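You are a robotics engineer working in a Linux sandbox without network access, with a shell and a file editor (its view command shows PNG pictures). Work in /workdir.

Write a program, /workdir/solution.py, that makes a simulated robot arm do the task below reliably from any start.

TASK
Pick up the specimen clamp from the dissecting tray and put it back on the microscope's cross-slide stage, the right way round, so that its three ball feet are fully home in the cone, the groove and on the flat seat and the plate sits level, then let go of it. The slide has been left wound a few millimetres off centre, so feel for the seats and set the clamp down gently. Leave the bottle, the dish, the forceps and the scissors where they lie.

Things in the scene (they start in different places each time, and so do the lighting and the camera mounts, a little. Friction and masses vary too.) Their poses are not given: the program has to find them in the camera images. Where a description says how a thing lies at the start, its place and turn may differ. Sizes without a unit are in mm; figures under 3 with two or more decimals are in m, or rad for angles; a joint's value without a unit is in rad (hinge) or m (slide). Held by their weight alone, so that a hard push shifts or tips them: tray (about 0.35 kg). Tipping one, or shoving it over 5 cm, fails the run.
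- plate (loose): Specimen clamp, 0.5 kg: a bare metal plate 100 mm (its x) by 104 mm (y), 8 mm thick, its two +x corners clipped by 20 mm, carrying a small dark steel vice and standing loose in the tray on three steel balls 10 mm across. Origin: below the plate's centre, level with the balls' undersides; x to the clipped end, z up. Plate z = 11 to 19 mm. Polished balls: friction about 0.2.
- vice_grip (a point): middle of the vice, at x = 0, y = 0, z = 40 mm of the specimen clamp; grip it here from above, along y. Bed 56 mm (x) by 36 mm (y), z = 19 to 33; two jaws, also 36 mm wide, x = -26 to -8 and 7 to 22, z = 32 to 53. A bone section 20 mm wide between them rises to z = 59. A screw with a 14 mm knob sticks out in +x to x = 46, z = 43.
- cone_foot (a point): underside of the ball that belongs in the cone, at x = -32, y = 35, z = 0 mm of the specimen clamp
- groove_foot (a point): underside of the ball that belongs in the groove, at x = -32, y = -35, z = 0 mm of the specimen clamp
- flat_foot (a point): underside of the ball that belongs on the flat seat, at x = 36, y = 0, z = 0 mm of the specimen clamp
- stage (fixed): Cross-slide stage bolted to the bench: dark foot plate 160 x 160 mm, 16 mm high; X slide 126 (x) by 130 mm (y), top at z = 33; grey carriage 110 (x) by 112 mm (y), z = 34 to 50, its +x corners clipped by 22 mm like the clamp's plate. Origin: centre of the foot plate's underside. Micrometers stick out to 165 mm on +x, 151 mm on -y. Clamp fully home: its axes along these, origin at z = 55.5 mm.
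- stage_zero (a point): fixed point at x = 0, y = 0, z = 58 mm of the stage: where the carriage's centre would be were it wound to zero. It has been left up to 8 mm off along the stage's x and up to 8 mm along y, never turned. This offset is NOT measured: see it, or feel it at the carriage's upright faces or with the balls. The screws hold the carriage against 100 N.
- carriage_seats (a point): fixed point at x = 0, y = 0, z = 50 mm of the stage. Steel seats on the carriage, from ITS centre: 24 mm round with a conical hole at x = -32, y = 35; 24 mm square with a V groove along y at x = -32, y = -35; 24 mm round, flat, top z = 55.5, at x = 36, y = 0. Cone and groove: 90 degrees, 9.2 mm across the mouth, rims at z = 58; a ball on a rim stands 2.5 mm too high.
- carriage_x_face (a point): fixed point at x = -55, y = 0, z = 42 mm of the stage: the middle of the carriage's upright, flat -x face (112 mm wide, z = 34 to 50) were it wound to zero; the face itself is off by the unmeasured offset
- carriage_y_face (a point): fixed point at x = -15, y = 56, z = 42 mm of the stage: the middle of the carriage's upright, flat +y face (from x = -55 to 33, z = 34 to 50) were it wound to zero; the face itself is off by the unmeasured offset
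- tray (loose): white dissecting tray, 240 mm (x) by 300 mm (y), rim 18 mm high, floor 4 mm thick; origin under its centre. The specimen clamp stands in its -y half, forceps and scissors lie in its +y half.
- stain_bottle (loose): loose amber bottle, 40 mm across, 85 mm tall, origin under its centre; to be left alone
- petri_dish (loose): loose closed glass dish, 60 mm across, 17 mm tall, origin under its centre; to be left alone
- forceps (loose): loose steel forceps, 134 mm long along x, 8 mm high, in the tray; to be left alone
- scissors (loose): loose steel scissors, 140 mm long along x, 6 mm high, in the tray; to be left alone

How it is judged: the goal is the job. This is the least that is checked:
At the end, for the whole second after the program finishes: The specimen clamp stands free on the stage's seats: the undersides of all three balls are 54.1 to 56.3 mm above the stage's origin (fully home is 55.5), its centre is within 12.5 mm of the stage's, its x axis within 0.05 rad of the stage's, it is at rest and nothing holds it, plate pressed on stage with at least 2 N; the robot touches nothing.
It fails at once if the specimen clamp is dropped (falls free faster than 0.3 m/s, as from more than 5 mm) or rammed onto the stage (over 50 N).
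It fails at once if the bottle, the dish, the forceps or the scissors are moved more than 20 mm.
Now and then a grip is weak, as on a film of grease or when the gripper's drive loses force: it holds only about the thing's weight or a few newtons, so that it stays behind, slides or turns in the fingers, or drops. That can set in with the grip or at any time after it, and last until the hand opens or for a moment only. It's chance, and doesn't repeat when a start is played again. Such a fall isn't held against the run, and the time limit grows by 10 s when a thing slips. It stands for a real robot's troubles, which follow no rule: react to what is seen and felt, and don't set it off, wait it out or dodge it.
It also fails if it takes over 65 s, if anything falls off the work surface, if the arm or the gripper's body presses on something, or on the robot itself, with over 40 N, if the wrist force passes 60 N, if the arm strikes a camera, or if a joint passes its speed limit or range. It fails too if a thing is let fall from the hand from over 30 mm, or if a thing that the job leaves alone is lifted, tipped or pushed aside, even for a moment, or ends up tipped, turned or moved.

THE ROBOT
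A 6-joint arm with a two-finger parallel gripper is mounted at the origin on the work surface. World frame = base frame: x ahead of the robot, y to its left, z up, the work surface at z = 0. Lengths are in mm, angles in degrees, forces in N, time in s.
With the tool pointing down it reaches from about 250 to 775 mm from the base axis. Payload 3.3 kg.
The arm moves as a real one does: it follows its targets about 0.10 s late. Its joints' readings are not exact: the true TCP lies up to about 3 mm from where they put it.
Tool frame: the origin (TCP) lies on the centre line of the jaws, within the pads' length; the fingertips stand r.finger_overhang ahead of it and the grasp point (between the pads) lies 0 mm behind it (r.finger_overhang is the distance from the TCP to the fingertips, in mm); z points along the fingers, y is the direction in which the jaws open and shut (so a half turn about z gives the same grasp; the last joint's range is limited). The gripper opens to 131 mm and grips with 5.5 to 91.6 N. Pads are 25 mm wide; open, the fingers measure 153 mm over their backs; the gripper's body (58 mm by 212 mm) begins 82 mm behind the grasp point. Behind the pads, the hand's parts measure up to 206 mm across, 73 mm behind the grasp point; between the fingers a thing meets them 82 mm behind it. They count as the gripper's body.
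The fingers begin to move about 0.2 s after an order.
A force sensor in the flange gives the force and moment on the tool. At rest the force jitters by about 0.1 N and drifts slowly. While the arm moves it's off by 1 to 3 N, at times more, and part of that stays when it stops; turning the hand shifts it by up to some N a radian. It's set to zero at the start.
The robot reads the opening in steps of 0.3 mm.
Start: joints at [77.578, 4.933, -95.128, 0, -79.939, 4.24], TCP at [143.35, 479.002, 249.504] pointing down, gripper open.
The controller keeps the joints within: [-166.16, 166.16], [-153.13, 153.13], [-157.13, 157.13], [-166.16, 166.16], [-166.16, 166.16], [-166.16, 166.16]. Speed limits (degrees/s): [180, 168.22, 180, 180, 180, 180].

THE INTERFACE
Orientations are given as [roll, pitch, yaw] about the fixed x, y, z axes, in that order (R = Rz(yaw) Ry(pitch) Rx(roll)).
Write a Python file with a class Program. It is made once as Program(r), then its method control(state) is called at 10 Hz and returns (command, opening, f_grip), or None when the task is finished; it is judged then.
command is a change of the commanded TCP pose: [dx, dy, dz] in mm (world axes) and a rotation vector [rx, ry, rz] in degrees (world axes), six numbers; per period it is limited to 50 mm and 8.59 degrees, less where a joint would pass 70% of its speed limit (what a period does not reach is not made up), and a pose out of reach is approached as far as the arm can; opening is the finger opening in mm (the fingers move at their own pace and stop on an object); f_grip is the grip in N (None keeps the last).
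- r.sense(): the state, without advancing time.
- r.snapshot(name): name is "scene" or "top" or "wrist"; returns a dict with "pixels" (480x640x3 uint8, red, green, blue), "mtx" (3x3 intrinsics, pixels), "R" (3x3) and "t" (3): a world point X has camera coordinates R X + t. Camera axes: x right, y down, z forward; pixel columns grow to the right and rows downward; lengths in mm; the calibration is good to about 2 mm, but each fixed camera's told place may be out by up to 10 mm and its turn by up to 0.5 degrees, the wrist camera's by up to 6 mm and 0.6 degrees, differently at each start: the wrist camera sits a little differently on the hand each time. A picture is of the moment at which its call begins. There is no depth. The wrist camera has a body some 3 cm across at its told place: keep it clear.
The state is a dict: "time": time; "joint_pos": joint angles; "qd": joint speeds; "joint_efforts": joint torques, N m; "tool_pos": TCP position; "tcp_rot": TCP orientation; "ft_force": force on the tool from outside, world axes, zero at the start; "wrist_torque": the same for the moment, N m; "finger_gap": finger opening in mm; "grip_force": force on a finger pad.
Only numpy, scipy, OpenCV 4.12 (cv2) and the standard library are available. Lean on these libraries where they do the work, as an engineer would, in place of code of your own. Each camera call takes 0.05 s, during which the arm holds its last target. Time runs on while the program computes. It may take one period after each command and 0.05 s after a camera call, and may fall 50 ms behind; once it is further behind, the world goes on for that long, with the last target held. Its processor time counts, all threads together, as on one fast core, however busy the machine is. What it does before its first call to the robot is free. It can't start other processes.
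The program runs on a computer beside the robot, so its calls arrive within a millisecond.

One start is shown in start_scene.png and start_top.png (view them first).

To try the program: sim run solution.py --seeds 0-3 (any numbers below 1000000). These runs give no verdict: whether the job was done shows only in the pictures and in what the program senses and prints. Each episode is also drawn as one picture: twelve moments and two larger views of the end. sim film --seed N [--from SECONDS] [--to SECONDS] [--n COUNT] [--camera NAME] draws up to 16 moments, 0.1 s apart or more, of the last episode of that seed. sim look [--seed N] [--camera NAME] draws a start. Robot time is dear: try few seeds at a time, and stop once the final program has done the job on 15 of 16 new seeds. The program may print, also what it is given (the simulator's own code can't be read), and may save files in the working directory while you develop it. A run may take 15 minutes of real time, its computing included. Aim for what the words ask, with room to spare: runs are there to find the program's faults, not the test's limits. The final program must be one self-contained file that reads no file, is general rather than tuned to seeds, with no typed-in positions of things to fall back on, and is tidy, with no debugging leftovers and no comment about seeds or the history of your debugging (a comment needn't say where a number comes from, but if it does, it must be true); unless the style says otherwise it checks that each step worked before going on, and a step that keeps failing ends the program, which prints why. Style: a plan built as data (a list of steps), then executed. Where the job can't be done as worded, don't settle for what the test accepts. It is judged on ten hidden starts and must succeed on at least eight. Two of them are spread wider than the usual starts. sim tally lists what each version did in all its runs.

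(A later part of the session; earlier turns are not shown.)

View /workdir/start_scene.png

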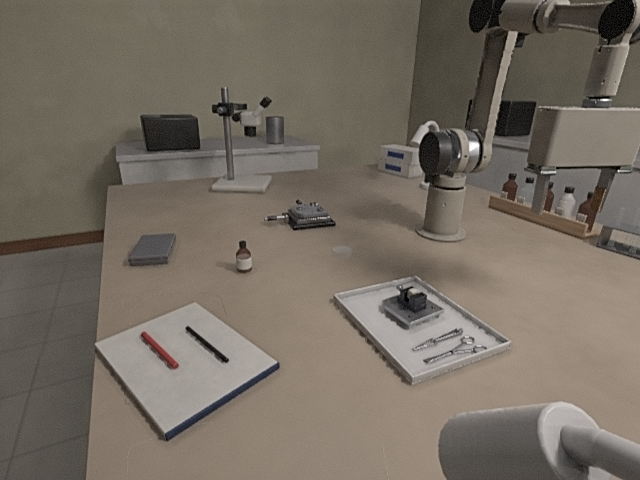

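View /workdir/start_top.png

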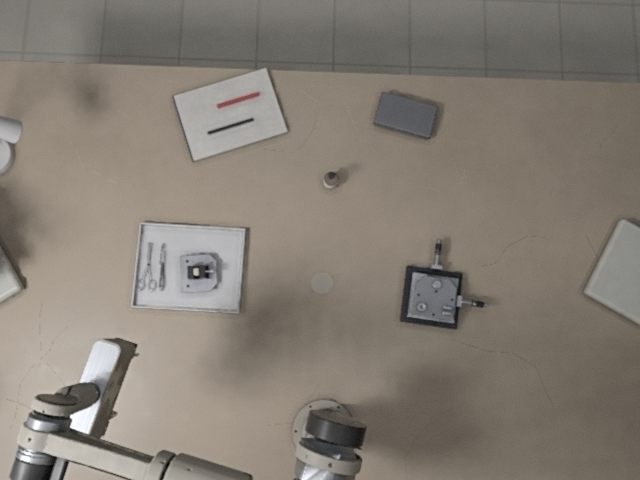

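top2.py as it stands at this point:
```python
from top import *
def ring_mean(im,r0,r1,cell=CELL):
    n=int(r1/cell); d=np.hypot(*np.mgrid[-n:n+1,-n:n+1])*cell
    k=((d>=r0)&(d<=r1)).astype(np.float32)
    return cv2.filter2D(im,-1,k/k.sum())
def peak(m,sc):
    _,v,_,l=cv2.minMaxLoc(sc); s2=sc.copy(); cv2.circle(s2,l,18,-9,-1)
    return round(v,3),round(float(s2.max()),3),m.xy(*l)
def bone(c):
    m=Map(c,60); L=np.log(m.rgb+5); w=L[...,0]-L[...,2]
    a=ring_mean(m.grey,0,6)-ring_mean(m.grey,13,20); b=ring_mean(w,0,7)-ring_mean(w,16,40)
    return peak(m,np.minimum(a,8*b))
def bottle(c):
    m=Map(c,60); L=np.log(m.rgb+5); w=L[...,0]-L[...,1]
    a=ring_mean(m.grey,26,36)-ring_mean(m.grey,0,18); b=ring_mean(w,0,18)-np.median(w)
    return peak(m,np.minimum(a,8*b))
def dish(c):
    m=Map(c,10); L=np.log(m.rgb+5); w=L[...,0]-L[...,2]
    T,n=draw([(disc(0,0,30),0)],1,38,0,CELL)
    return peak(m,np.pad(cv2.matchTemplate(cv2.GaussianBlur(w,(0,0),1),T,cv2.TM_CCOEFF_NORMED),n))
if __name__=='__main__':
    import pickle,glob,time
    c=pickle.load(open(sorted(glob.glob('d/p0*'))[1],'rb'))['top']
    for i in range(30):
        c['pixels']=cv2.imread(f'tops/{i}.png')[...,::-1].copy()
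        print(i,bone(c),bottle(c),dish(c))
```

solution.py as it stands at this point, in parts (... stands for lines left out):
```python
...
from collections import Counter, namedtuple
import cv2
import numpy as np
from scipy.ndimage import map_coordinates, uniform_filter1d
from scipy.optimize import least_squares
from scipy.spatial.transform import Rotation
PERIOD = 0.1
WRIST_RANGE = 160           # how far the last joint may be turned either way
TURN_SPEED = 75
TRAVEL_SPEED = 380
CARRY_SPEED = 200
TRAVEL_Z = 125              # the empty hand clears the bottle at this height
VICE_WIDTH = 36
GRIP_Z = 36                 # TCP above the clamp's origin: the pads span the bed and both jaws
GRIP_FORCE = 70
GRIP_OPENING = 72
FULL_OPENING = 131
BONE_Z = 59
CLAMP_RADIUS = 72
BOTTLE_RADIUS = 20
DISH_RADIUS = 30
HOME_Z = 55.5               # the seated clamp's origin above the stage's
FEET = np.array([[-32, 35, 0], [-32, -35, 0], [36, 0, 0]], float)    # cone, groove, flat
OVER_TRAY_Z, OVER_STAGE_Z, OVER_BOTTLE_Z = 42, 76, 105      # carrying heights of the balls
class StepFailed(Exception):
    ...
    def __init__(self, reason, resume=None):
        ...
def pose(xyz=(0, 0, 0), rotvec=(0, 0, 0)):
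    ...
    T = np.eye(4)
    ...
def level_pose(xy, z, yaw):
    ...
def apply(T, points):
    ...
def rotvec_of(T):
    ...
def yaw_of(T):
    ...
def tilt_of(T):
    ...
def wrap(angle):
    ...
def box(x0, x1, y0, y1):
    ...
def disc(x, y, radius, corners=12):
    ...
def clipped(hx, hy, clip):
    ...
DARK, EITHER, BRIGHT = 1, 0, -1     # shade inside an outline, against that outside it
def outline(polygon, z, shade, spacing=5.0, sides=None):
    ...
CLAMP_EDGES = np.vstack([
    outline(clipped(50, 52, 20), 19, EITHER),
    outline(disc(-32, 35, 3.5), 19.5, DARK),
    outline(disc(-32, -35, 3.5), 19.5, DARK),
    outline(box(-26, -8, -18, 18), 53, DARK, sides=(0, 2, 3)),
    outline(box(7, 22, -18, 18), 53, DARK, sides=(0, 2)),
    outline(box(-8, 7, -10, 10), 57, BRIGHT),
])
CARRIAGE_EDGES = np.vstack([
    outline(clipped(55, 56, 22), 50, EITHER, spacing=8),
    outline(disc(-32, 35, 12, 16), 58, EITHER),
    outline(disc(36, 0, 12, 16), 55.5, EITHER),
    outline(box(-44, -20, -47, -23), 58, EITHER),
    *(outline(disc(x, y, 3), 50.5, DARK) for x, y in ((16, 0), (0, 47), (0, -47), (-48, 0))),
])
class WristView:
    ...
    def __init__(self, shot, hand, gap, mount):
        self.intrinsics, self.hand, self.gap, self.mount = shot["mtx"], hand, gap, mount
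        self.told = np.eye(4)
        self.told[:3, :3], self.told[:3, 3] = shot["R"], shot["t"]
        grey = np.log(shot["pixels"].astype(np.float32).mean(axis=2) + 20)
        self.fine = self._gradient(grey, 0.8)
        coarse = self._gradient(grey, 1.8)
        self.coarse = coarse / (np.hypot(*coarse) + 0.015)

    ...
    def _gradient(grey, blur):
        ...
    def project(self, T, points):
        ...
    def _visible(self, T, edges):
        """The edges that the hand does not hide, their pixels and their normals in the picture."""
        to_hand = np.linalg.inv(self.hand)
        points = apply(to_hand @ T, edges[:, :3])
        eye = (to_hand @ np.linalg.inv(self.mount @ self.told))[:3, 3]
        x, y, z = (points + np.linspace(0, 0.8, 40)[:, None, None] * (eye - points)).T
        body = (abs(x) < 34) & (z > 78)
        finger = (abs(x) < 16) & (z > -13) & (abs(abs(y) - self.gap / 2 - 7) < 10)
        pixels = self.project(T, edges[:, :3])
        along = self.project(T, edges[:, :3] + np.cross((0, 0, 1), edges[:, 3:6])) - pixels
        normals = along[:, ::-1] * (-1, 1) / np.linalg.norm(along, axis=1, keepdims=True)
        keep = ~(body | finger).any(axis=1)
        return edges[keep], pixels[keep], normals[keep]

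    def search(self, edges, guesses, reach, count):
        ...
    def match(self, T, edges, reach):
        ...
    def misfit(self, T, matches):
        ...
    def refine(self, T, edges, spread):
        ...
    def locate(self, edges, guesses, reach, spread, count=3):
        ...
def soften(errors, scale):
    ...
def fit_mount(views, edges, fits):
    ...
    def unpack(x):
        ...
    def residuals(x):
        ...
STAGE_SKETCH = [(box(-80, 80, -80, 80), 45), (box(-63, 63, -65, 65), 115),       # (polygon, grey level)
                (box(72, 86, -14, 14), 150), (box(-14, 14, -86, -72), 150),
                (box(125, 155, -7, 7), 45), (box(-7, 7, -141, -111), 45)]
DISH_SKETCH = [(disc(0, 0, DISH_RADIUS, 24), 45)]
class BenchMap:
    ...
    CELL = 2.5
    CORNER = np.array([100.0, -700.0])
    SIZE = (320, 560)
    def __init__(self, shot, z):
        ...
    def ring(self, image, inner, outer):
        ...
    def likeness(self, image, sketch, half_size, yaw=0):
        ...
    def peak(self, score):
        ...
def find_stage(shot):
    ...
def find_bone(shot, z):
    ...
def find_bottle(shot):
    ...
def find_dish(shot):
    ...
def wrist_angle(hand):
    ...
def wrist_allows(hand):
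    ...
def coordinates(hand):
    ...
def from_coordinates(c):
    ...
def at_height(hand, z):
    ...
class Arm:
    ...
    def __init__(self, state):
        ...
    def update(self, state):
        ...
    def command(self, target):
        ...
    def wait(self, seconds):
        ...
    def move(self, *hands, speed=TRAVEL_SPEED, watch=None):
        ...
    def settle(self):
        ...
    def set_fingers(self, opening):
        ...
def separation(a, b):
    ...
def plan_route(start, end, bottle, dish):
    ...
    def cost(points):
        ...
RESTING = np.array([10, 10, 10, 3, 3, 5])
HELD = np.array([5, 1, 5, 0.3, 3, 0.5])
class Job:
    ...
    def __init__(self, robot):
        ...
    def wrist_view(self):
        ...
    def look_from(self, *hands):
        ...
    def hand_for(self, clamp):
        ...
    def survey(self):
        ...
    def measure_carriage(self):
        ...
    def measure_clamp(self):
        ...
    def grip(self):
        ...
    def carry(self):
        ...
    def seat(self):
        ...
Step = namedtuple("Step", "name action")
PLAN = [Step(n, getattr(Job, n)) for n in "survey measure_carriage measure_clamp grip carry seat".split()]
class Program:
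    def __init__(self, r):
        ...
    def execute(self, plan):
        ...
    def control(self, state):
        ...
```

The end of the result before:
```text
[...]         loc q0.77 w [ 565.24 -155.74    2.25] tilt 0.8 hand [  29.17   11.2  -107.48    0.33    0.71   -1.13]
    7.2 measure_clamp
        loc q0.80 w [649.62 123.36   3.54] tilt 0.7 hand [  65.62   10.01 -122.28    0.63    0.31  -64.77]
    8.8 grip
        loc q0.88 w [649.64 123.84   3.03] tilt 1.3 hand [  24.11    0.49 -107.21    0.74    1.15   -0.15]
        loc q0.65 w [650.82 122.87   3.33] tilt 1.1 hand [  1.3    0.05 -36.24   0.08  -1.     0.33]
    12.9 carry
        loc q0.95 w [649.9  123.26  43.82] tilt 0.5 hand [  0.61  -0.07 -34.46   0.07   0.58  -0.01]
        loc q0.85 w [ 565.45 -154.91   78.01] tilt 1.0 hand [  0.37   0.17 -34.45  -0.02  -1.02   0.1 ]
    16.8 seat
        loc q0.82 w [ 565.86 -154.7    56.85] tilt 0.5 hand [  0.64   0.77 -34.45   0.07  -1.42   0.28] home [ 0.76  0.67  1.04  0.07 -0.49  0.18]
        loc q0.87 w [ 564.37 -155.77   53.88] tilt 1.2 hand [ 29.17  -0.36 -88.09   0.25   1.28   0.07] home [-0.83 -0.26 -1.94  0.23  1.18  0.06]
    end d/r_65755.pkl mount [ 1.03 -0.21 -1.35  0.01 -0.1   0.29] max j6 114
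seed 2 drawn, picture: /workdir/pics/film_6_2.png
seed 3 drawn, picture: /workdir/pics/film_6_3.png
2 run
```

```bash
cd /workdir; cat > an.py <<'E'
from solution import *
import pickle,sys
np.set_printoptions(precision=2,suppress=True,linewidth=220,floatmode='fixed',sign=' ')
def f6(T): return np.r_[T[:3,3],rotvec_of(T)]
def load(n): return pickle.load(open(f'd/r_{n}.pkl','rb'))
def trace(n,steps,t0=0,t1=999):
    L=load(n);H=L['home']@pose((0,0,GRIP_Z));z=None;R=H[:3,:3]
    for s,st,T in L['t']:
        if s in steps and t0<=st['time']<=t1:
            a=Arm(st); z=a.wrench if z is None else z; w=a.wrench-z
            print('%.1f'%st['time'],f6(np.linalg.inv(H)@T),f6(np.linalg.inv(H)@a.hand),np.round(w[:3]@R,1),(w[3:]@R).astype(int),'%.1f %.0f'%(st['finger_gap'],st['grip_force']))
def pics(ns,sel,out='m.png'):
    ims=[]
    for n in ns:
        L=load(n)
        for k in sel:
            i,c,T,q,m,_=L['loc'][k];_,st,sh=L['sh'][i]
            v=WristView(sh,Arm(st).hand,st['finger_gap'],m)
            im=cv2.resize(sh['pixels'][120:360,200:440,::-1],None,fx=2.5,fy=2.5,interpolation=cv2.INTER_CUBIC)
            for p in v._visible(T,CLAMP_EDGES if c else CARRIAGE_EDGES)[1]: cv2.circle(im,tuple(np.rint((p-(200,120)+.5)*2.5-.5).astype(int)),1,(0,0,255),-1)
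            ims.append(im)
    while len(ims)%3: ims.append(ims[0]*0)
    cv2.imwrite(out,np.vstack([np.hstack(ims[i:i+3]) for i in range(0,len(ims),3)]))
E
python3 -c "
from an import *
trace(50310,['seat'],16,29)
pics([50310,65755],[5,7,9])"
```

View /workdir/m.png

View /workdir/pics/film_6_3.png

```text
16.0 [ 0.06 -0.12 19.12  0.00 -0.27 -0.01] [ 0.18  0.16 20.67  0.02 -0.19 -0.02] [ 0.00  0.00  0.00] [ 0  0  0] 35.4 70
16.1 [ 0.14 -0.25 17.33  0.01 -0.54 -0.01] [-0.01  0.17 18.73  0.03 -0.32 -0.01] [-0.70  0.00 -0.30] [-8  6  2] 35.4 70
16.2 [ 0.25 -0.42 14.94  0.01 -0.90 -0.02] [-0.08 -0.09 16.56  0.01 -0.57  0.00] [ 0.70  0.10 -0.60] [-14  41  10] 35.4 70
16.3 [ 0.38 -0.64 11.95  0.02 -1.35 -0.03] [ 0.16 -0.25 14.39  0.01 -0.98  0.02] [ 0.30  0.40  0.30] [-1 48  5] 35.4 70
16.4 [ 0.50 -0.85  9.04  0.02 -1.79 -0.03] [ 0.31 -0.46 11.69  0.02 -1.45  0.02] [ 0.40 -0.10 -0.60] [-1 64  9] 35.4 70
16.5 [ 0.61 -1.02  6.74  0.03 -2.14 -0.04] [ 0.27 -0.68  8.95  0.02 -1.85 -0.01] [ 0.60 -0.20 -0.30] [-1 94  8] 35.4 70
16.6 [ 0.68 -1.14  5.03  0.03 -2.40 -0.05] [ 0.37 -0.79  6.77  0.03 -2.19 -0.02] [-0.50  0.40 -0.60] [-7 98  0] 35.4 70
16.7 [ 0.73 -1.22  3.91  0.03 -2.57 -0.05] [ 0.53 -0.87  5.21  0.03 -2.45 -0.03] [-0.10 -0.30 -0.70] [   0  112    7] 35.4 70
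16.8 [ 0.75 -1.26  3.40  0.03 -2.64 -0.05] [ 0.66 -0.94  4.24  0.03 -2.61 -0.03] [ 0.20 -0.50 -0.80] [   2  111    9] 35.4 70
16.9 [ 0.75 -1.26  3.40  0.03 -2.64 -0.05] [ 0.72 -0.96  3.86  0.03 -2.68 -0.04] [ 0.10 -0.50 -0.20] [   3  114    3] 35.4 70
17.0 [ 0.75 -1.26  3.40  0.03 -2.64 -0.05] [ 0.78 -0.95  3.80  0.03 -2.69 -0.04] [-0.10 -0.30 -0.60] [   4  113    3] 35.4 70
17.1 [ 0.75 -1.26  3.40  0.03 -2.64 -0.05] [ 0.80 -0.97  3.83  0.03 -2.70 -0.04] [-0.10 -0.50 -0.70] [   2  116    7] 35.4 70
17.2 [ 0.75 -1.26  3.40  0.03 -2.64 -0.05] [ 0.80 -0.95  3.81  0.03 -2.69 -0.04] [-0.10 -0.40 -0.60] [   6  114    7] 35.4 70
17.3 [ 0.75 -1.26  3.40  0.03 -2.64 -0.05] [ 0.81 -0.97  3.82  0.03 -2.70 -0.04] [-0.00 -0.40 -0.60] [ -1 118   7] 35.4 70
17.4 [ 0.75 -1.26  3.40  0.03 -2.64 -0.05] [ 0.79 -0.97  3.82  0.03 -2.69 -0.04] [-0.30 -0.20 -0.70] [   3  114    1] 35.4 70
17.5 [ 0.75 -1.26  3.15  0.03 -2.64 -0.05] [ 0.82 -0.98  3.85  0.03 -2.70 -0.04] [ 0.00 -0.40 -0.60] [ -2 115   6] 35.4 70
17.6 [ 0.75 -1.26  2.90  0.03 -2.64 -0.05] [ 0.98 -0.94  3.85  0.03 -2.73 -0.04] [ 0.00 -0.50 -0.20] [   0  116    8] 35.4 70
17.7 [ 0.75 -1.26  2.65  0.03 -2.64 -0.05] [ 1.17 -0.93  3.83  0.04 -2.76 -0.04] [ 0.30 -0.80 -0.30] [-12 135   5] 35.4 70
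17.8 [ 0.75 -1.26  2.40  0.03 -2.64 -0.05] [ 1.00 -0.92  3.59  0.04 -2.75 -0.04] [-0.30 -0.20  0.60] [-30 184  -6] 35.4 70
17.9 [ 0.75 -1.26  2.15  0.03 -2.64 -0.05] [ 1.00 -0.96  3.51  0.04 -2.76 -0.04] [-0.70 -0.40  1.50] [-37 265   0] 35.4 70
18.0 [ 0.75 -1.26  1.90  0.03 -2.64 -0.05] [ 1.04 -0.94  3.47  0.04 -2.77 -0.04] [-1.00 -0.30  2.10] [-54 357  -9] 35.4 70
18.1 [ 0.75 -1.26  1.65  0.03 -2.64 -0.05] [ 1.09 -0.94  3.39  0.04 -2.79 -0.04] [-1.30 -0.20  3.00] [-70 462 -15] 35.4 70
18.2 [ 0.75 -1.26  1.40  0.03 -2.64 -0.05] [ 1.12 -0.94  3.33  0.04 -2.80 -0.04] [-1.60 -0.30  4.30] [-87 588 -26] 35.4 70
18.3 [ 0.75 -1.26  1.15  0.03 -2.64 -0.05] [ 1.15 -0.95  3.27  0.04 -2.81 -0.04] [-2.00  0.60  5.80] [ 35 738 -31] 35.4 70
18.4 [ 0.75 -1.26  0.90  0.03 -2.64 -0.05] [ 1.21 -0.95  3.18  0.04 -2.83 -0.04] [-2.40  0.70  8.10] [ 34 866 -28] 35.4 70
18.5 [ 0.75 -1.26  0.65  0.03 -2.64 -0.05] [ 1.29 -0.95  2.90  0.03 -2.82 -0.04] [-3.10  1.30 13.70] [ 156 1129  -34] 35.4 70
18.6 [ 0.75 -1.26  0.65  0.03 -2.64 -0.05] [ 1.24 -0.98  2.77  0.03 -2.81 -0.04] [-4.10  1.10 14.90] [ 183 1333  -51] 35.4 70
18.7 [ 0.75 -1.26  0.65  0.03 -2.64 -0.05] [ 1.23 -1.00  2.77  0.03 -2.81 -0.05] [-4.10  1.40 14.80] [ 174 1376  -52] 35.4 70
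18.8 [ 0.75 -1.26  0.65  0.03 -2.64 -0.05] [ 1.26 -0.99  2.79  0.03 -2.81 -0.04] [-4.20  1.00 14.90] [ 176 1376  -51] 35.4 70
18.9 [ 0.75 -1.26  0.65  0.03 -2.64 -0.05] [ 1.23 -0.98  2.78  0.03 -2.81 -0.05] [-4.20  1.00 14.70] [ 176 1372  -49] 35.4 70
19.0 [ 0.75 -1.26  0.65  0.03 -2.64 -0.05] [ 1.24 -0.98  2.78  0.03 -2.81 -0.04] [-4.20  1.10 14.80] [ 174 1377  -49] 35.4 70
19.1 [ 0.75 -1.26  0.65  0.03 -2.64 -0.05] [ 1.23 -0.99  2.76  0.03 -2.81 -0.04] [-4.00  1.40 14.90] [ 174 1379  -46] 35.4 70
19.2 [ 0.75 -1.26  0.65  0.03 -2.64 -0.05] [ 1.23 -0.97  2.76  0.03 -2.81 -0.04] [-4.30  1.40 14.90] [ 177 1377  -52] 35.4 70
19.3 [ 0.75 -1.26  0.65  0.03 -2.64 -0.05] [ 1.25 -0.97  2.79  0.03 -2.81 -0.04] [-4.20  1.30 14.80] [ 171 1379  -39] 35.4 70
19.4 [ 0.42 -0.92  1.02  0.03 -2.64 -0.05] [ 1.24 -0.99  2.78  0.03 -2.81 -0.06] [-4.30  1.00 14.70] [ 164 1375  -33] 35.4 70
19.5 [-0.08 -0.42  1.57  0.03 -2.64 -0.05] [ 1.24 -1.00  2.77  0.03 -2.81 -0.09] [-3.80  0.80 15.20] [  86 1305  -22] 35.4 70
19.6 [-0.58  0.08  2.12  0.03 -2.64 -0.05] [ 0.73 -1.04  2.39  0.02 -2.76 -0.15] [-5.30  1.20 15.90] [ 304 1644  -51] 35.4 70
19.7 [-1.08  0.58  2.67  0.03 -2.64 -0.05] [-0.19 -1.10  1.71  0.02 -2.66 -0.22] [-7.00  2.50 14.80] [ 803 2144  -69] 35.4 70
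19.8 [-1.58  1.08  3.22  0.03 -2.64 -0.05] [-0.82 -1.08  1.33  0.03 -2.61 -0.29] [-4.80  5.10 11.90] [1401 1566 -106] 35.4 70
19.9 [-1.75  1.24  3.40  0.03 -2.64 -0.05] [-1.10 -1.03  1.49  0.02 -2.62 -0.31] [-1.70  2.80  6.70] [875 753 -61] 35.4 70
20.0 [-1.75  1.24  3.40  0.03 -2.64 -0.05] [-1.37 -0.76  1.59  0.02 -2.63 -0.28] [-0.20  0.60  1.30] [247 277 -25] 35.4 70
20.1 [-1.75  1.24  3.40  0.03 -2.64 -0.05] [-1.60 -0.24  1.80  0.02 -2.65 -0.22] [ 0.10 -0.40 -1.20] [-54  92   7] 35.4 70
20.2 [-1.75  1.24  3.40  0.03 -2.64 -0.05] [-1.46  0.40  2.41  0.03 -2.71 -0.16] [-0.20 -0.20 -1.20] [-21 116   8] 35.4 70
20.3 [-1.75  1.24  3.40  0.03 -2.64 -0.05] [-1.29  0.92  2.93  0.04 -2.76 -0.11] [ 0.10 -0.30 -0.90] [  11  116    7] 35.4 70
20.4 [-1.75  1.24  3.40  0.03 -2.64 -0.05] [-1.33  1.25  3.24  0.04 -2.77 -0.07] [ 0.20 -0.30 -1.50] [  14  104   11] 35.4 70
20.5 [-1.75  1.24  3.40  0.03 -2.64 -0.05] [-1.66  1.39  3.40  0.03 -2.72 -0.05] [-0.10 -0.20 -1.40] [  16  119   14] 35.4 70
20.6 [-1.75  1.24  3.40  0.03 -2.64 -0.05] [-1.82  1.42  3.46  0.03 -2.70 -0.05] [ 0.30 -0.10 -1.30] [  10  112    5] 35.4 70
20.7 [-1.75  1.24  3.40  0.03 -2.64 -0.05] [-1.92  1.43  3.50  0.03 -2.69 -0.04] [ 0.40 -0.10 -1.40] [  15  113    9] 35.4 70
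20.8 [-1.75  1.24  3.40  0.03 -2.64 -0.05] [-1.98  1.43  3.51  0.03 -2.68 -0.05] [ 0.00 -0.40 -1.40] [  10  116    5] 35.4 70
20.9 [-1.75  1.24  3.40  0.03 -2.64 -0.05] [-2.03  1.44  3.50  0.03 -2.67 -0.04] [ 0.10 -0.40 -1.30] [  10  112   13] 35.4 70
21.0 [-1.75  1.24  3.40  0.03 -2.64 -0.05] [-2.04  1.41  3.52  0.02 -2.66 -0.05] [ 0.30 -0.20 -1.20] [  15  116    9] 35.4 70
21.1 [-1.75  1.24  3.15  0.03 -2.64 -0.05] [-2.06  1.43  3.52  0.03 -2.66 -0.04] [ 0.20 -0.10 -1.40] [   9  111    7] 35.4 70
21.2 [-1.75  1.24  2.90  0.03 -2.64 -0.05] [-2.07  1.43  3.51  0.03 -2.66 -0.05] [ 0.10 -0.30 -1.20] [  13  116   10] 35.4 70
21.3 [-1.75  1.24  2.65  0.03 -2.64 -0.05] [-2.07  1.43  3.51  0.02 -2.66 -0.04] [ 0.10 -0.30 -1.40] [  10  113   10] 35.4 70
21.4 [-1.75  1.24  2.40  0.03 -2.64 -0.05] [-2.09  1.43  3.48  0.03 -2.66 -0.04] [ 0.20 -0.40 -1.40] [  13  116    7] 35.4 70
21.5 [-1.75  1.24  2.15  0.03 -2.64 -0.05] [-2.16  1.42  3.45  0.03 -2.65 -0.04] [ 0.20 -0.10 -1.40] [   7  106    7] 35.4 70
21.6 [-1.75  1.24  1.90  0.03 -2.64 -0.05] [-2.40  1.40  3.26  0.02 -2.63 -0.05] [ 0.30 -0.30 -1.20] [-4 84  4] 35.4 70
21.7 [-1.75  1.24  1.65  0.03 -2.64 -0.05] [-2.41  1.40  3.24  0.02 -2.63 -0.05] [ 0.80 -0.10 -0.80] [  1  70   5] 35.4 70
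21.8 [-1.75  1.24  1.40  0.03 -2.64 -0.05] [-2.07  1.43  3.19  0.03 -2.69 -0.05] [ 0.30 -0.40 -1.20] [-11 116  20] 35.4 70
21.9 [-1.75  1.24  1.15  0.03 -2.64 -0.05] [-1.77  1.44  3.11  0.03 -2.75 -0.05] [ 0.30 -1.00 -0.80] [-56 162  28] 35.4 70
22.0 [-1.75  1.24  0.90  0.03 -2.64 -0.05] [-1.54  1.47  2.91  0.04 -2.78 -0.04] [ 0.50 -1.70  1.60] [-142  221   42] 35.4 70
22.1 [-1.75  1.24  0.65  0.03 -2.64 -0.05] [-1.36  1.23  2.48 -0.00 -2.78 -0.03] [ 0.40 -3.00  5.00] [-387  256   68] 35.4 70
22.2 [-1.75  1.24  0.40  0.03 -2.64 -0.05] [-1.24  1.00  2.14 -0.04 -2.78 -0.00] [ 0.30 -4.30  8.80] [-709  328   95] 35.4 70
22.3 [-1.75  1.24  0.15  0.03 -2.64 -0.05] [-1.17  0.92  1.92 -0.06 -2.78  0.01] [ 0.00 -5.00 11.60] [-851  444  115] 35.4 70
22.4 [-1.75  1.24  0.15  0.03 -2.64 -0.05] [-1.13  0.85  1.86 -0.07 -2.78  0.02] [-0.20 -5.80 12.10] [-902  518  110] 35.4 70
22.5 [-1.75  1.24  0.15  0.03 -2.64 -0.05] [-1.13  0.86  1.85 -0.07 -2.78  0.02] [-0.40 -5.60 12.20] [-913  525  118] 35.4 70
22.6 [-1.75  1.24  0.15  0.03 -2.64 -0.05] [-1.17  0.86  1.80 -0.07 -2.78  0.01] [-0.50 -5.60 12.00] [-919  521  113] 35.4 70
22.7 [-1.75  1.24  0.15  0.03 -2.64 -0.05] [-1.14  0.84  1.83 -0.07 -2.78  0.02] [-0.50 -5.60 12.10] [-924  527  114] 35.4 70
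22.8 [-1.75  1.24  0.15  0.03 -2.64 -0.05] [-1.15  0.85  1.82 -0.07 -2.78  0.02] [-0.30 -5.50 11.90] [-912  521  115] 35.4 70
22.9 [-1.75  1.24  0.15  0.03 -2.64 -0.05] [-1.17  0.85  1.80 -0.07 -2.78  0.01] [-0.50 -5.70 11.90] [-912  528  109] 35.4 70
23.0 [-1.75  1.24  0.15  0.03 -2.64 -0.05] [-1.16  0.86  1.82 -0.07 -2.78  0.02] [-0.40 -5.60 11.90] [-915  525  113] 35.4 70
23.1 [-1.75  1.24  0.15  0.03 -2.64 -0.05] [-1.13  0.85  1.84 -0.07 -2.78  0.02] [-0.30 -6.00 12.00] [-909  529  113] 35.4 70
23.2 [-1.75  0.88  0.62  0.03 -2.64 -0.05] [-1.15  0.85  1.82 -0.07 -2.78  0.02] [-0.30 -5.50 11.90] [-913  525  113] 35.4 70
23.3 [-1.75  0.38  1.27  0.03 -2.64 -0.05] [-1.16  0.84  1.81 -0.07 -2.78  0.02] [-0.30 -5.60 12.10] [-925  524  112] 35.4 70
23.4 [-1.75 -0.12  1.92  0.03 -2.64 -0.05] [-1.15  0.86  1.82 -0.07 -2.78  0.03] [-0.20 -5.30 11.90] [-892  509   99] 35.4 70
23.5 [-1.75 -0.62  2.57  0.03 -2.64 -0.05] [-1.16  0.85  1.83 -0.08 -2.78  0.08] [-0.20 -5.70 11.90] [-932  444   76] 35.4 70
23.6 [-1.75 -1.12  3.22  0.03 -2.64 -0.05] [-1.15  0.83  1.81 -0.08 -2.78  0.13] [ 0.10 -5.50 11.60] [-965  399   32] 35.4 70
23.7 [-1.75 -1.26  3.40  0.03 -2.64 -0.05] [-1.13  0.87  1.85 -0.07 -2.78  0.17] [-0.10 -5.50 11.40] [-925  363    9] 35.4 70
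23.8 [-1.75 -1.26  3.40  0.03 -2.64 -0.05] [-1.15  0.85  1.83 -0.08 -2.78  0.18] [-0.10 -5.60 11.80] [-908  352   -7] 35.4 70
23.9 [-1.75 -1.26  3.40  0.03 -2.64 -0.05] [-1.14  0.86  1.81 -0.07 -2.78  0.19] [ 0.10 -5.40 11.80] [-901  350   -3] 35.4 70
24.0 [-1.75 -1.26  3.40  0.03 -2.64 -0.05] [-1.15  0.85  1.82 -0.08 -2.78  0.18] [ 0.10 -5.30 11.70] [-900  352   -6] 35.4 70
24.1 [-1.75 -1.26  3.40  0.03 -2.64 -0.05] [-1.12  0.84  1.84 -0.07 -2.78  0.18] [ 0.20 -5.10 11.90] [-902  351   -6] 35.4 70
24.2 [-1.75 -1.26  3.40  0.03 -2.64 -0.05] [-1.10  0.86  1.88 -0.07 -2.79  0.19] [ 0.00 -5.40 11.70] [-895  353    0] 35.4 70
24.3 [-1.75 -1.26  3.15  0.03 -2.64 -0.05] [-1.16  0.86  1.81 -0.08 -2.78  0.19] [ 0.20 -5.50 11.50] [-905  349   -4] 35.4 70
24.4 [-1.75 -1.26  2.90  0.03 -2.64 -0.05] [-1.14  0.85  1.83 -0.08 -2.78  0.19] [ 0.20 -5.50 11.90] [-901  346   -6] 35.4 70
24.5 [-1.75 -1.26  2.65  0.03 -2.64 -0.05] [-1.14  0.86  1.81 -0.07 -2.78  0.18] [ 0.30 -5.50 11.70] [-897  352   -3] 35.4 70
24.6 [-1.75 -1.26  2.40  0.03 -2.64 -0.05] [-1.12  0.83  1.84 -0.08 -2.78  0.18] [ 0.20 -5.50 11.70] [-896  348   -1] 35.4 70
24.7 [-1.75 -1.26  2.15  0.03 -2.64 -0.05] [-1.13  0.88  1.83 -0.07 -2.78  0.19] [-0.10 -5.60 11.90] [-900  349    1] 35.4 70
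24.8 [-1.75 -1.26  1.90  0.03 -2.64 -0.05] [-1.12  0.83  1.85 -0.08 -2.78  0.19] [ 0.20 -5.30 11.70] [-900  352   -1] 35.4 70
24.9 [-1.75 -1.26  1.65  0.03 -2.64 -0.05] [-1.16  0.86  1.82 -0.08 -2.78  0.19] [ 0.00 -5.20 11.80] [-904  345   -2] 35.4 70
25.0 [-1.75 -1.26  1.40  0.03 -2.64 -0.05] [-1.14  0.88  1.83 -0.07 -2.78  0.19] [ 0.20 -5.40 12.20] [-899  349    4] 35.4 70
25.1 [-1.75 -1.26  1.15  0.03 -2.64 -0.05] [-1.14  0.84  1.81 -0.08 -2.78  0.18] [ 0.30 -5.30 11.60] [-897  353   -7] 35.4 70
25.2 [-1.75 -1.26  0.90  0.03 -2.64 -0.05] [-1.14  0.83  1.82 -0.08 -2.78  0.18] [ 0.10 -5.50 11.90] [-901  357   -3] 35.4 70
25.3 [-1.75 -1.26  0.65  0.03 -2.64 -0.05] [-1.11  0.85  1.83 -0.08 -2.78  0.19] [ 0.40 -5.40 11.50] [-903  345   -6] 35.4 70
25.4 [-1.75 -1.26  0.40  0.03 -2.64 -0.05] [-1.11  0.86  1.85 -0.08 -2.78  0.19] [ 0.00 -5.40 11.70] [-907  348   -1] 35.4 70
25.5 [-1.75 -1.26  0.15  0.03 -2.64 -0.05] [-1.14  0.86  1.81 -0.07 -2.78  0.19] [ 0.00 -5.40 11.90] [-899  353    0] 35.4 70
25.6 [-1.75 -1.26 -0.10  0.03 -2.64 -0.05] [-1.10  0.83  1.83 -0.08 -2.79  0.18] [-0.80 -5.50 11.60] [-913  569   21] 35.4 70
25.7 [-1.74 -1.26 -0.35  0.03 -2.64 -0.05] [-1.10  0.86  1.82 -0.07 -2.79  0.18] [-0.80 -5.50 11.80] [-916  574   16] 35.4 70
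25.8 [-1.74 -1.26 -0.60  0.03 -2.64 -0.05] [-1.03  0.83  1.70 -0.08 -2.79  0.18] [-1.30 -6.00 15.40] [-1032   796    27] 35.4 70
25.9 [-1.74 -1.26 -0.85  0.03 -2.64 -0.05] [-0.98  0.82  1.64 -0.08 -2.80  0.18] [-1.70 -6.30 16.80] [-1081   936    41] 35.4 70
26.0 [-1.74 -1.26 -1.10  0.03 -2.64 -0.05] [-0.96  0.83  1.56 -0.08 -2.80  0.19] [-2.20 -6.10 18.20] [-1058  1082    38] 35.4 70
26.1 [-1.74 -1.26 -1.35  0.03 -2.64 -0.05] [-0.91  0.78  1.49 -0.09 -2.80  0.19] [-2.60 -6.40 19.40] [-1064  1223    25] 35.4 70
26.2 [-1.74 -1.26 -1.60  0.03 -2.64 -0.05] [-0.91  0.73  1.39 -0.10 -2.80  0.20] [-2.80 -6.50 21.10] [-1083  1347    14] 35.4 70
26.3 [-1.74 -1.26 -1.85  0.03 -2.64 -0.05] [-0.86  0.72  1.33 -0.10 -2.80  0.20] [-3.50 -7.00 22.00] [-1148  1491    -7] 35.4 70
26.4 [-1.74 -1.26 -2.10  0.03 -2.64 -0.05] [-0.84  0.65  1.26 -0.11 -2.80  0.21] [-4.10 -6.90 23.40] [-1185  1633   -23] 35.4 70
26.5 [-1.74 -1.26 -2.35  0.03 -2.64 -0.05] [-0.82  0.61  1.17 -0.12 -2.79  0.21] [-4.50 -6.90 24.50] [-1231  1772   -35] 35.4 70
26.6 [-1.74 -1.26 -2.35  0.03 -2.64 -0.05] [-0.77  0.58  1.13 -0.13 -2.80  0.21] [-4.60 -7.10 25.40] [-1242  1857   -45] 35.4 70
26.7 [-1.74 -1.26 -2.35  0.03 -2.64 -0.05] [-0.78  0.56  1.14 -0.12 -2.80  0.21] [-4.90 -7.30 25.10] [-1256  1868   -56] 35.4 70
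26.8 [-1.74 -1.26 -2.35  0.03 -2.64 -0.05] [-0.78  0.59  1.14 -0.12 -2.80  0.21] [-5.10 -7.60 25.40] [-1260  1867   -57] 35.4 70
26.9 [-1.74 -1.26 -2.35  0.03 -2.64 -0.05] [-0.81  0.58  1.11 -0.13 -2.79  0.21] [-4.80 -7.50 25.50] [-1263  1858   -48] 35.4 70
27.0 [-1.74 -1.26 -2.35  0.03 -2.64 -0.05] [-0.78  0.55  1.12 -0.13 -2.80  0.21] [-4.80 -7.40 25.10] [-1255  1856   -50] 35.4 70
27.1 [-1.74 -1.26 -2.35  0.03 -2.64 -0.05] [-0.76  0.58  1.15 -0.12 -2.80  0.21] [-4.80 -7.70 25.10] [-1256  1857   -47] 35.4 70
27.2 [-1.74 -1.26 -2.35  0.03 -2.64 -0.05] [-0.80  0.58  1.11 -0.13 -2.79  0.22] [-4.80 -7.60 25.20] [-1261  1864   -52] 35.4 70
27.3 [-1.74 -1.26 -2.35  0.03 -2.64 -0.05] [-0.77  0.58  1.14 -0.12 -2.80  0.21] [-4.80 -7.40 25.40] [-1260  1864   -42] 35.4 70
27.5 [-1.74 -1.26 -2.35  0.03 -2.64 -0.05] [-0.77  0.59  1.15 -0.12 -2.80  0.21] [-4.90 -7.50 25.20] [-1267  1871   -45] 35.4 70
27.6 [-1.74 -1.26 -2.35  0.03 -2.64 -0.05] [-0.79  0.60  1.13 -0.12 -2.80  0.21] [-5.00 -7.90 25.10] [-1257  1855   -50] 35.4 70
27.7 [-1.74 -1.26 -2.35  0.03 -2.64 -0.05] [-0.43  0.77 -0.51 -0.10 -2.89  0.21] [ 0.20 -0.60  4.10] [-14  52  10] 49.9 0
27.8 [-1.74 -1.26 -2.35  0.03 -2.64 -0.05] [-1.38  0.72 -1.77 -0.08 -2.75  0.21] [-0.00  0.60  4.10] [  5  82  11] 68.1 0
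27.9 [-1.74 -1.26 -2.35  0.03 -2.64 -0.05] [-1.47  0.26 -1.94 -0.03 -2.73  0.13] [ 0.20  0.20  3.90] [  1  63  10] 71.4 0
28.0 [-1.74 -1.26 -2.35  0.03 -2.64 -0.05] [-1.49 -0.32 -1.98 -0.01 -2.73  0.05] [ 0.20  0.40  3.80] [-6 71  6] 72.0 0
28.1 [-1.74 -1.26 -2.35  0.03 -2.64 -0.05] [-1.52 -0.73 -2.01  0.00 -2.72 -0.00] [ 0.10  0.20  3.70] [-1 74 11] 72.0 0
28.2 [-1.49 -1.07  5.24  0.03 -2.25 -0.04] [-2.06 -0.97 -1.98  0.01 -2.62 -0.03] [ 0.70 -0.30  2.40] [-10   6  11] 72.0 0
28.3 [-6.06 -0.82 15.51  0.02 -1.72 -0.03] [-5.90 -1.12  1.84 -0.02 -1.71 -0.05] [ 1.00 -0.30  2.00] [ 19  67  14] 72.0 0
28.4 [-11.71  -0.57  25.78   0.02  -1.20  -0.02] [-8.85 -1.17 12.68 -0.02 -1.27 -0.07] [ 0.70 -0.40  4.00] [ 10  14  12] 86.5 0
28.5 [-17.36  -0.32  36.05   0.01  -0.67  -0.01] [-13.14  -1.29  25.75  -0.01  -1.01  -0.09] [ 1.40  0.30  3.50] [ 12  25  19] 108.8 0
28.6 [-23.01  -0.07  46.32   0.00  -0.14  -0.00] [-18.32  -1.50  37.68  -0.00  -0.63  -0.11] [ 1.10  0.10  3.90] [  8  34  21] 127.2 0
28.7 [-28.92  -0.00  49.00  -0.00   0.00  -0.00] [-22.96  -1.61  47.38   0.01  -0.34  -0.14] [ 0.80 -0.80  3.10] [-3 81 10] 130.6 0
28.8 [-30.00  -0.00  49.00  -0.00   0.00  -0.00] [-25.09  -0.97  52.62   0.03  -0.54  -0.12] [ 0.30  0.40  4.30] [ 13  17  12] 130.9 0
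28.9 [-30.00  -0.00  49.00  -0.00   0.00  -0.00] [-27.98  -0.48  51.64   0.03  -0.33  -0.07] [ 0.60  0.50  3.70] [  1  43  13] 131.1 0
29.0 [-30.00  -0.00  49.00  -0.00   0.00  -0.00] [-29.09  -0.15  50.76   0.02  -0.21  -0.04] [ 0.10  0.00  3.90] [  3  31   9] 131.1 0
```

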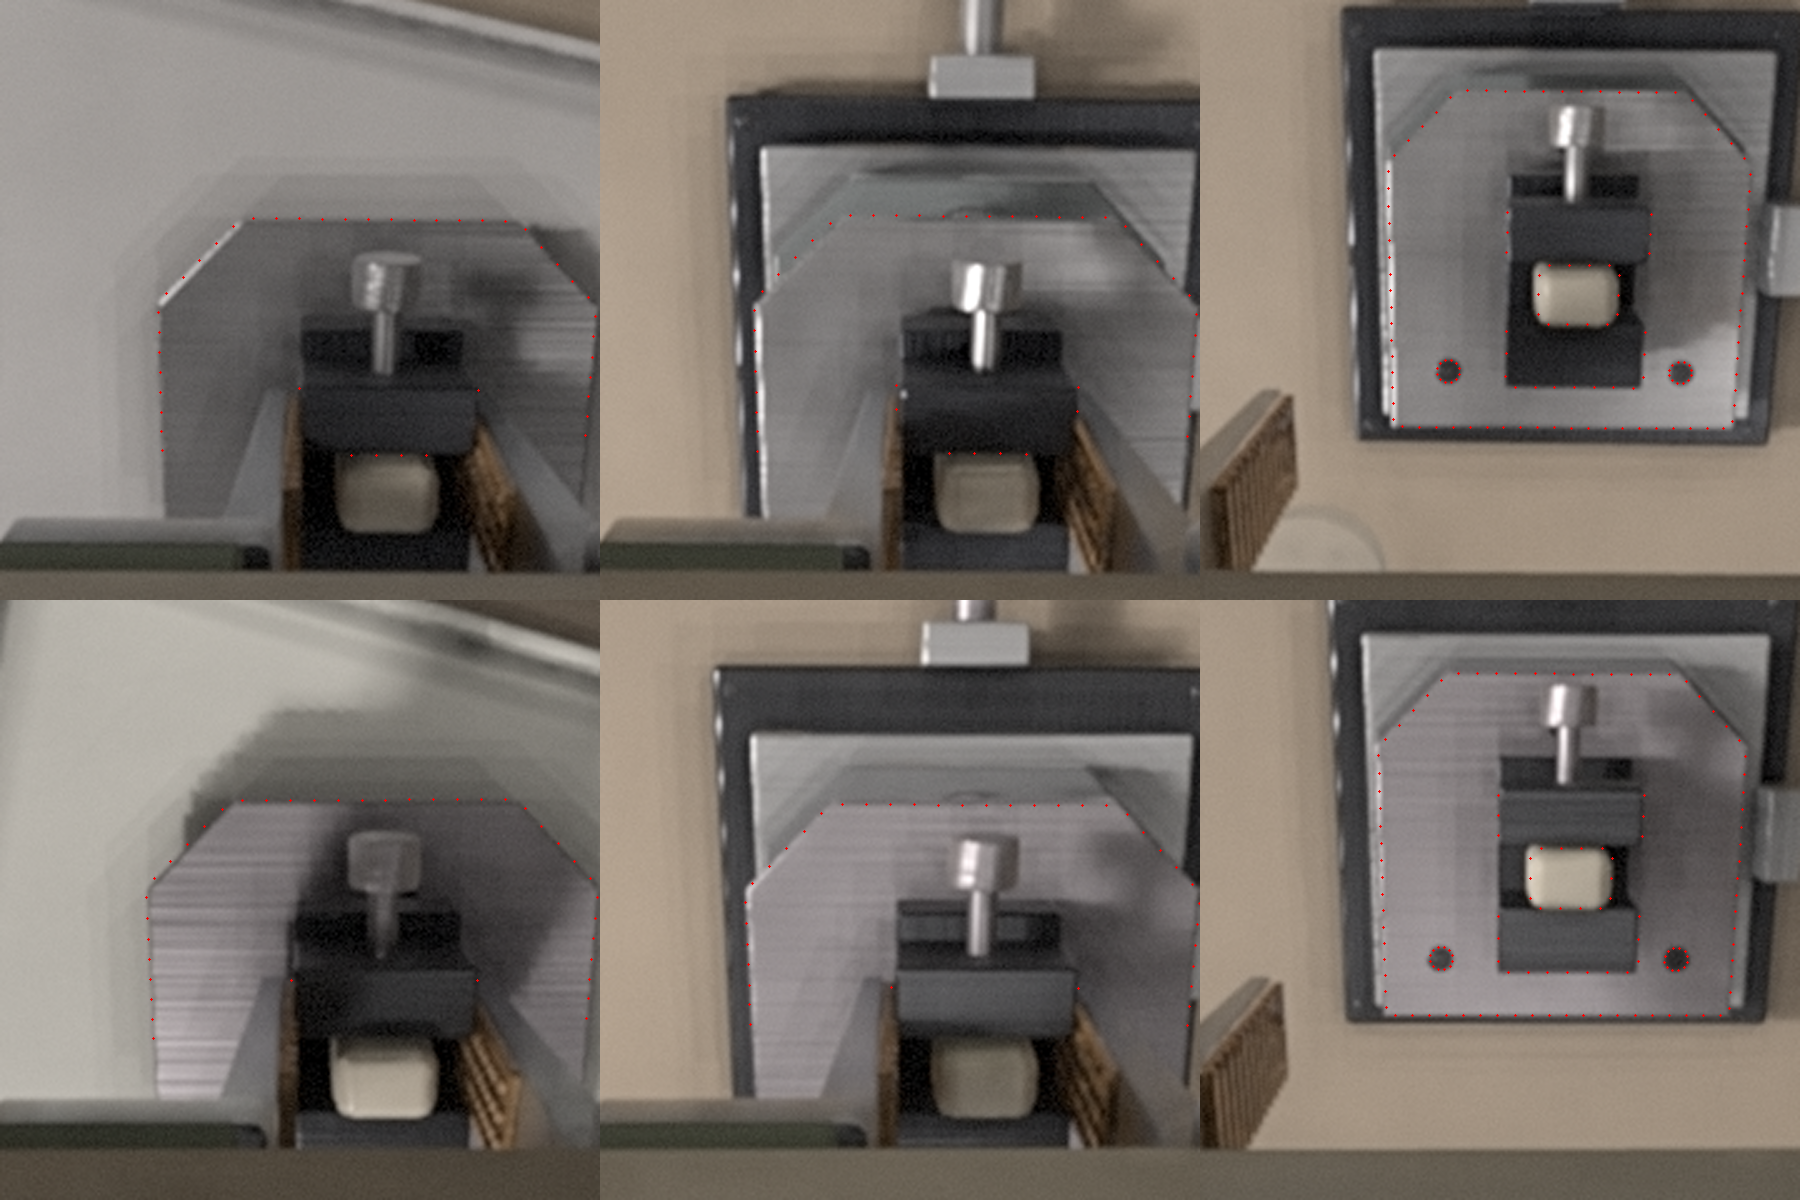

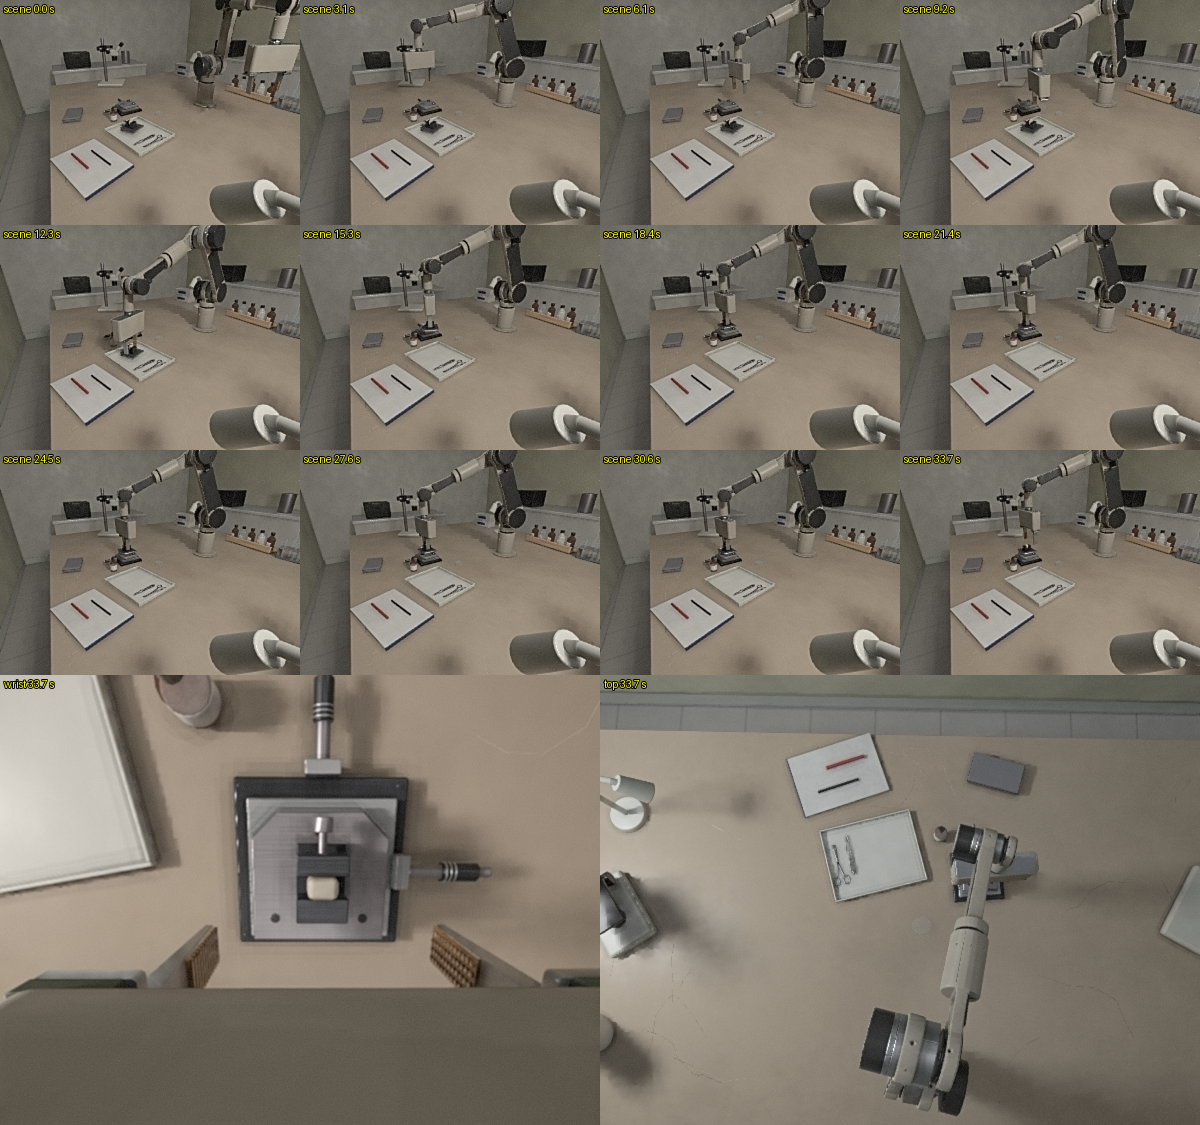

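```bash
cd /workdir; python3 - <<'E'
s=open('solution.py').read()
s=s.replace('''        grey = np.log(shot["pixels"].astype(np.float32).mean(axis=2) + 20)
        self.fine = self._gradient(grey, 0.8)
        coarse = self._gradient(grey, 1.8)
''','''        grey = shot["pixels"].astype(np.float32).mean(axis=2)
        brightness = cv2.GaussianBlur(grey, (0, 0), 6) + 20
        self.fine = self._gradient(grey, 0.7) / brightness
        coarse = self._gradient(grey, 1.8) / brightness
''')
s=s.replace("(abs(abs(y) - self.gap / 2 - 7) < 10)","(abs(abs(y) - self.gap / 2 - 8) < 9)").replace("(abs(x) < 34) & (z > 78)","(abs(x) < 31) & (z > 80)")
open('solution.py','w').write(s)
E
cat > t2.py <<'E'
from an import *
import glob
c=pickle.load(open(sorted(glob.glob('d/p0*'))[1],'rb'))['top']
def fb(shot):
    b = BenchMap(shot, 60)
    darker = cv2.morphologyEx(b.ring(b.grey,0,5), cv2.MORPH_BLACKHAT, cv2.getStructuringElement(cv2.MORPH_ELLIPSE,(25,25)))
    redder = b.ring(b.redness, 0, 18) - np.median(b.redness)
    sc=np.minimum(b.ring(darker,0,18), 10*(redder+0.04))
    v,xy=b.peak(sc); cv2.circle(sc,tuple(((xy-b.CORNER)/2.5).astype(int)),20,-9,-1)
    return round(v,2),xy,b.peak(sc)
for i in range(30):
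    c['pixels']=cv2.imread(f'tops/{i}.png')[...,::-1].copy(); print(i,fb(c))
# bundle over the model's uncertain dimensions
def models(p):
    C=np.vstack([outline(clipped(50+p[0],52+p[0],20),19,0),outline(disc(-32,35,3.5+p[1]),19.5+p[2],1),outline(disc(-32,-35,3.5+p[1]),19.5+p[2],1),
      outline(box(-26,-8,-18,18),53+p[3],1,sides=(0,2,3)),outline(box(7,22,-18,18),53+p[3],1,sides=(0,2)),outline(box(-8+p[4],7+p[5],-10-p[6],10+p[6]),57+p[7],-1,spacing=4.4)])
    S=np.vstack([outline(clipped(55+p[8],56+p[8],22),50,0,spacing=8.3),outline(disc(-32,35,12+p[9],16),58,0,9),outline(disc(36,0,12+p[9],16),55.5,0,9),outline(box(-44,-20,-47,-23),58,0),
      *(outline(disc(x,y,3+p[10]),50.5+p[11],1) for x,y in((16+p[12],0),(0,47+p[13]),(0,-47-p[13]),(-48+p[14],0)))])
    return {True:C,False:S}
import solution
_o=outline
def outline(P,z,s,spacing=5.3,sides=None): return _o(P,z,s,spacing,sides)
M0=models(np.zeros(15)); J={k:np.stack([(models(np.eye(15)[i]*1e-3)[k]-M0[k])[:,:3]*1e3 for i in range(15)],-1) for k in M0}
sets=[]
for f in sorted(glob.glob('d/p1*')):
    d=pickle.load(open(f,'rb'));V=[]
    for n,st,sh in d['sh']:
        v=WristView(sh,Arm(st).hand,131,np.eye(4));k=n=='c'
        T,q=v.locate(M0[k],[level_pose(d['cp'],4,y) for y in range(0,360,4)] if k else [level_pose(d['sp'],0,d['sy']+y) for y in range(-9,10,3)],40,RESTING);V.append((k,v,T))
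    sets.append(V)
for n in (50310,65755):
    L=load(n);V=[]
    for i,k,T,q,m,_ in L['loc'][:5]:
        _,st,sh=L['sh'][i];V.append((k,WristView(sh,Arm(st).hand,131,m),T))
    sets.append(V)
D=[]
for si,V in enumerate(sets):
    T0={k:level_pose(T[:2,3],4*k,yaw_of(T)) for k,v,T in V}
    for k,v,T in V:
        m=v.match(T,M0[k],2)[0];idx=np.linalg.norm(m[0][:,None]-M0[k][None,:,:3],axis=2).argmin(1);D.append((si,k,v,T0[k],m,idx))
K=v.intrinsics.copy()
for free in (0,1):
  def res(x):
    o=[]
    for si,k,v,T,m,idx in D:
        y=x[17+18*si:35+18*si];v.mount=pose(y[:3],y[3:6]);z=y[6+6*k:12+6*k]
        p=v.project(T@pose(z[:3],z[3:]),m[0]+J[k][idx]@x[:15])-K[:2,2]
        p=p*(1+x[15]/100+x[16]/100*(p**2).sum(1,keepdims=True)/338**2)+K[:2,2]
        o.append(soften(((p-m[1])*m[2]).sum(1),.4))
    return np.concatenate(o+[x[:15]/3,x[15:17]/(10 if free else .01),x[17:]/np.tile([8,8,8,1,1,1]+[50,50,4,.4,.4,9]*2,len(sets))])
  r=least_squares(res,np.zeros(17+18*len(sets)),method='lm',max_nfev=3000);print(r.cost,r.x[:17]);print(r.x[17:].reshape(-1,18))
E
python3 t2.py
```

```text
0 (0.39, array([ 187.50,  545.00]), (0.3932628035545349, array([ 580.00, -210.00])))
1 (0.59, array([ 897.50,  305.00]), (0.47850126028060913, array([ 122.50,  540.00])))
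2 (0.51, array([ 740.00,   35.00]), (0.4546874761581421, array([ 145.00,  552.50])))
3 (0.41, array([ 250.00,  482.50]), (0.405101478099823, array([ 195.00,  505.00])))
4 (0.42, array([ 190.00,  520.00]), (0.39167270064353943, array([680.00, -52.50])))
5 (0.43, array([ 177.50,  527.50]), (0.4132941961288452, array([677.50, -27.50])))
6 (0.47, array([ 177.50,  547.50]), (0.36638641357421875, array([ 217.50,  515.00])))
7 (0.42, array([ 225.00,  512.50]), (0.3985169529914856, array([ 140.00,  542.50])))
8 (0.44, array([ 172.50,  557.50]), (0.4228995442390442, array([ 727.50,   15.00])))
9 (0.54, array([ 897.50,  310.00]), (0.4358605444431305, array([ 680.00,   57.50])))
10 (0.43, array([ 177.50,  555.00]), (0.4283941388130188, array([ 712.50,   42.50])))
11 (0.43, array([ 677.50,   12.50]), (0.4179256558418274, array([ 137.50,  515.00])))
12 (0.46, array([ 735.00,   52.50]), (0.4153764545917511, array([ 692.50,   25.00])))
13 (0.43, array([ 157.50,  527.50]), (0.3730614185333252, array([ 207.50,  515.00])))
14 (0.48, array([ 177.50,  552.50]), (0.4413388669490814, array([ 225.00,  527.50])))
15 (0.44, array([ 185.00,  520.00]), (0.4044376313686371, array([ 232.50,  500.00])))
16 (0.55, array([ 897.50,  272.50]), (0.522671639919281, array([ 152.50,  515.00])))
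17 (0.36, array([ 457.50, -315.00]), (0.3548995554447174, array([725.00, -75.00])))
18 (0.43, array([ 202.50,  525.00]), (0.4053570628166199, array([715.00, -32.50])))
19 (0.4, array([ 530.00, -167.50]), (0.3977760374546051, array([ 665.00,   30.00])))
20 (0.44, array([ 680.00,    0.00]), (0.44018059968948364, array([ 150.00,  547.50])))
21 (0.39, array([ 117.50,  547.50]), (0.3772091865539551, array([672.50, -17.50])))
22 (0.43, array([ 195.00,  520.00]), (0.41717854142189026, array([ 737.50,   30.00])))
23 (0.46, array([712.50, -25.00]), (0.43154364824295044, array([ 240.00,  515.00])))
24 (0.45, array([667.50, -60.00]), (0.4382331669330597, array([ 155.00,  525.00])))
25 (0.4, array([ 145.00,  530.00]), (0.39962857961654663, array([ 200.00,  515.00])))
26 (0.5, array([ 180.00,  522.50]), (0.4313625395298004, array([ 227.50,  502.50])))
27 (0.44, array([655.00, -87.50]), (0.43700242042541504, array([ 105.00,  542.50])))
28 (0.45, array([ 620.00,   10.00]), (0.4364483952522278, array([ 155.00,  517.50])))
29 (0.43, array([ 720.00,    0.00]), (0.42753225564956665, array([ 140.00,  517.50])))
164.4771822071184 [ 0.27  0.10  1.63 -0.05  0.03  0.00  0.08 -2.21  0.17 -0.27  0.16  0.92  0.01 -0.01  0.00 -0.00  0.00]
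[[-3.58 -1.47 -1.96 -0.43 -0.26 -0.00 -5.31 -2.64  0.55 -0.03 -0.08  0.08 -0.01 -4.97 -0.16  0.41 -0.17  0.04]
 [-0.52  2.94 -0.31 -0.10  0.20  0.09  1.24 -2.23  0.47 -0.01  0.14 -0.08 -1.13  2.84 -0.18  0.34  0.19 -0.01]
 [ 2.25  2.32  3.56 -0.14  0.10  0.75  4.85  1.60  0.24  0.18  0.14  0.85  0.08  0.08 -1.00 -0.10  0.37  0.09]
 [ 3.73 -1.32 -0.44 -0.24 -0.64  0.34  0.04  0.84  1.00  0.04  0.06  0.42  0.42  0.03 -0.95  0.16  0.06  0.26]]
164.28334433450914 [ 0.29  0.10  1.67 -0.07  0.04  0.01  0.08 -2.22  0.18 -0.28  0.16  0.91  0.02 -0.00 -0.01 -0.46 -0.00]
[[-3.64 -1.44 -2.93 -0.42 -0.25 -0.00 -5.33 -2.64  0.67 -0.02 -0.07  0.08 -0.02 -4.97 -0.03  0.41 -0.17  0.04]
 [-0.55  2.98 -1.27 -0.09  0.21  0.10  1.23 -2.21  0.58 -0.00  0.15 -0.08 -1.14  2.84 -0.05  0.33  0.18 -0.01]
 [ 2.25  2.26  2.56 -0.14  0.11  0.75  4.82  1.64  0.36  0.18  0.14  0.85  0.06  0.11 -0.88 -0.10  0.36  0.10]
 [ 3.73 -1.27 -1.39 -0.21 -0.63  0.34 -0.00  0.86  1.09  0.04  0.08  0.43  0.39  0.04 -0.82  0.17  0.06  0.26]]
```

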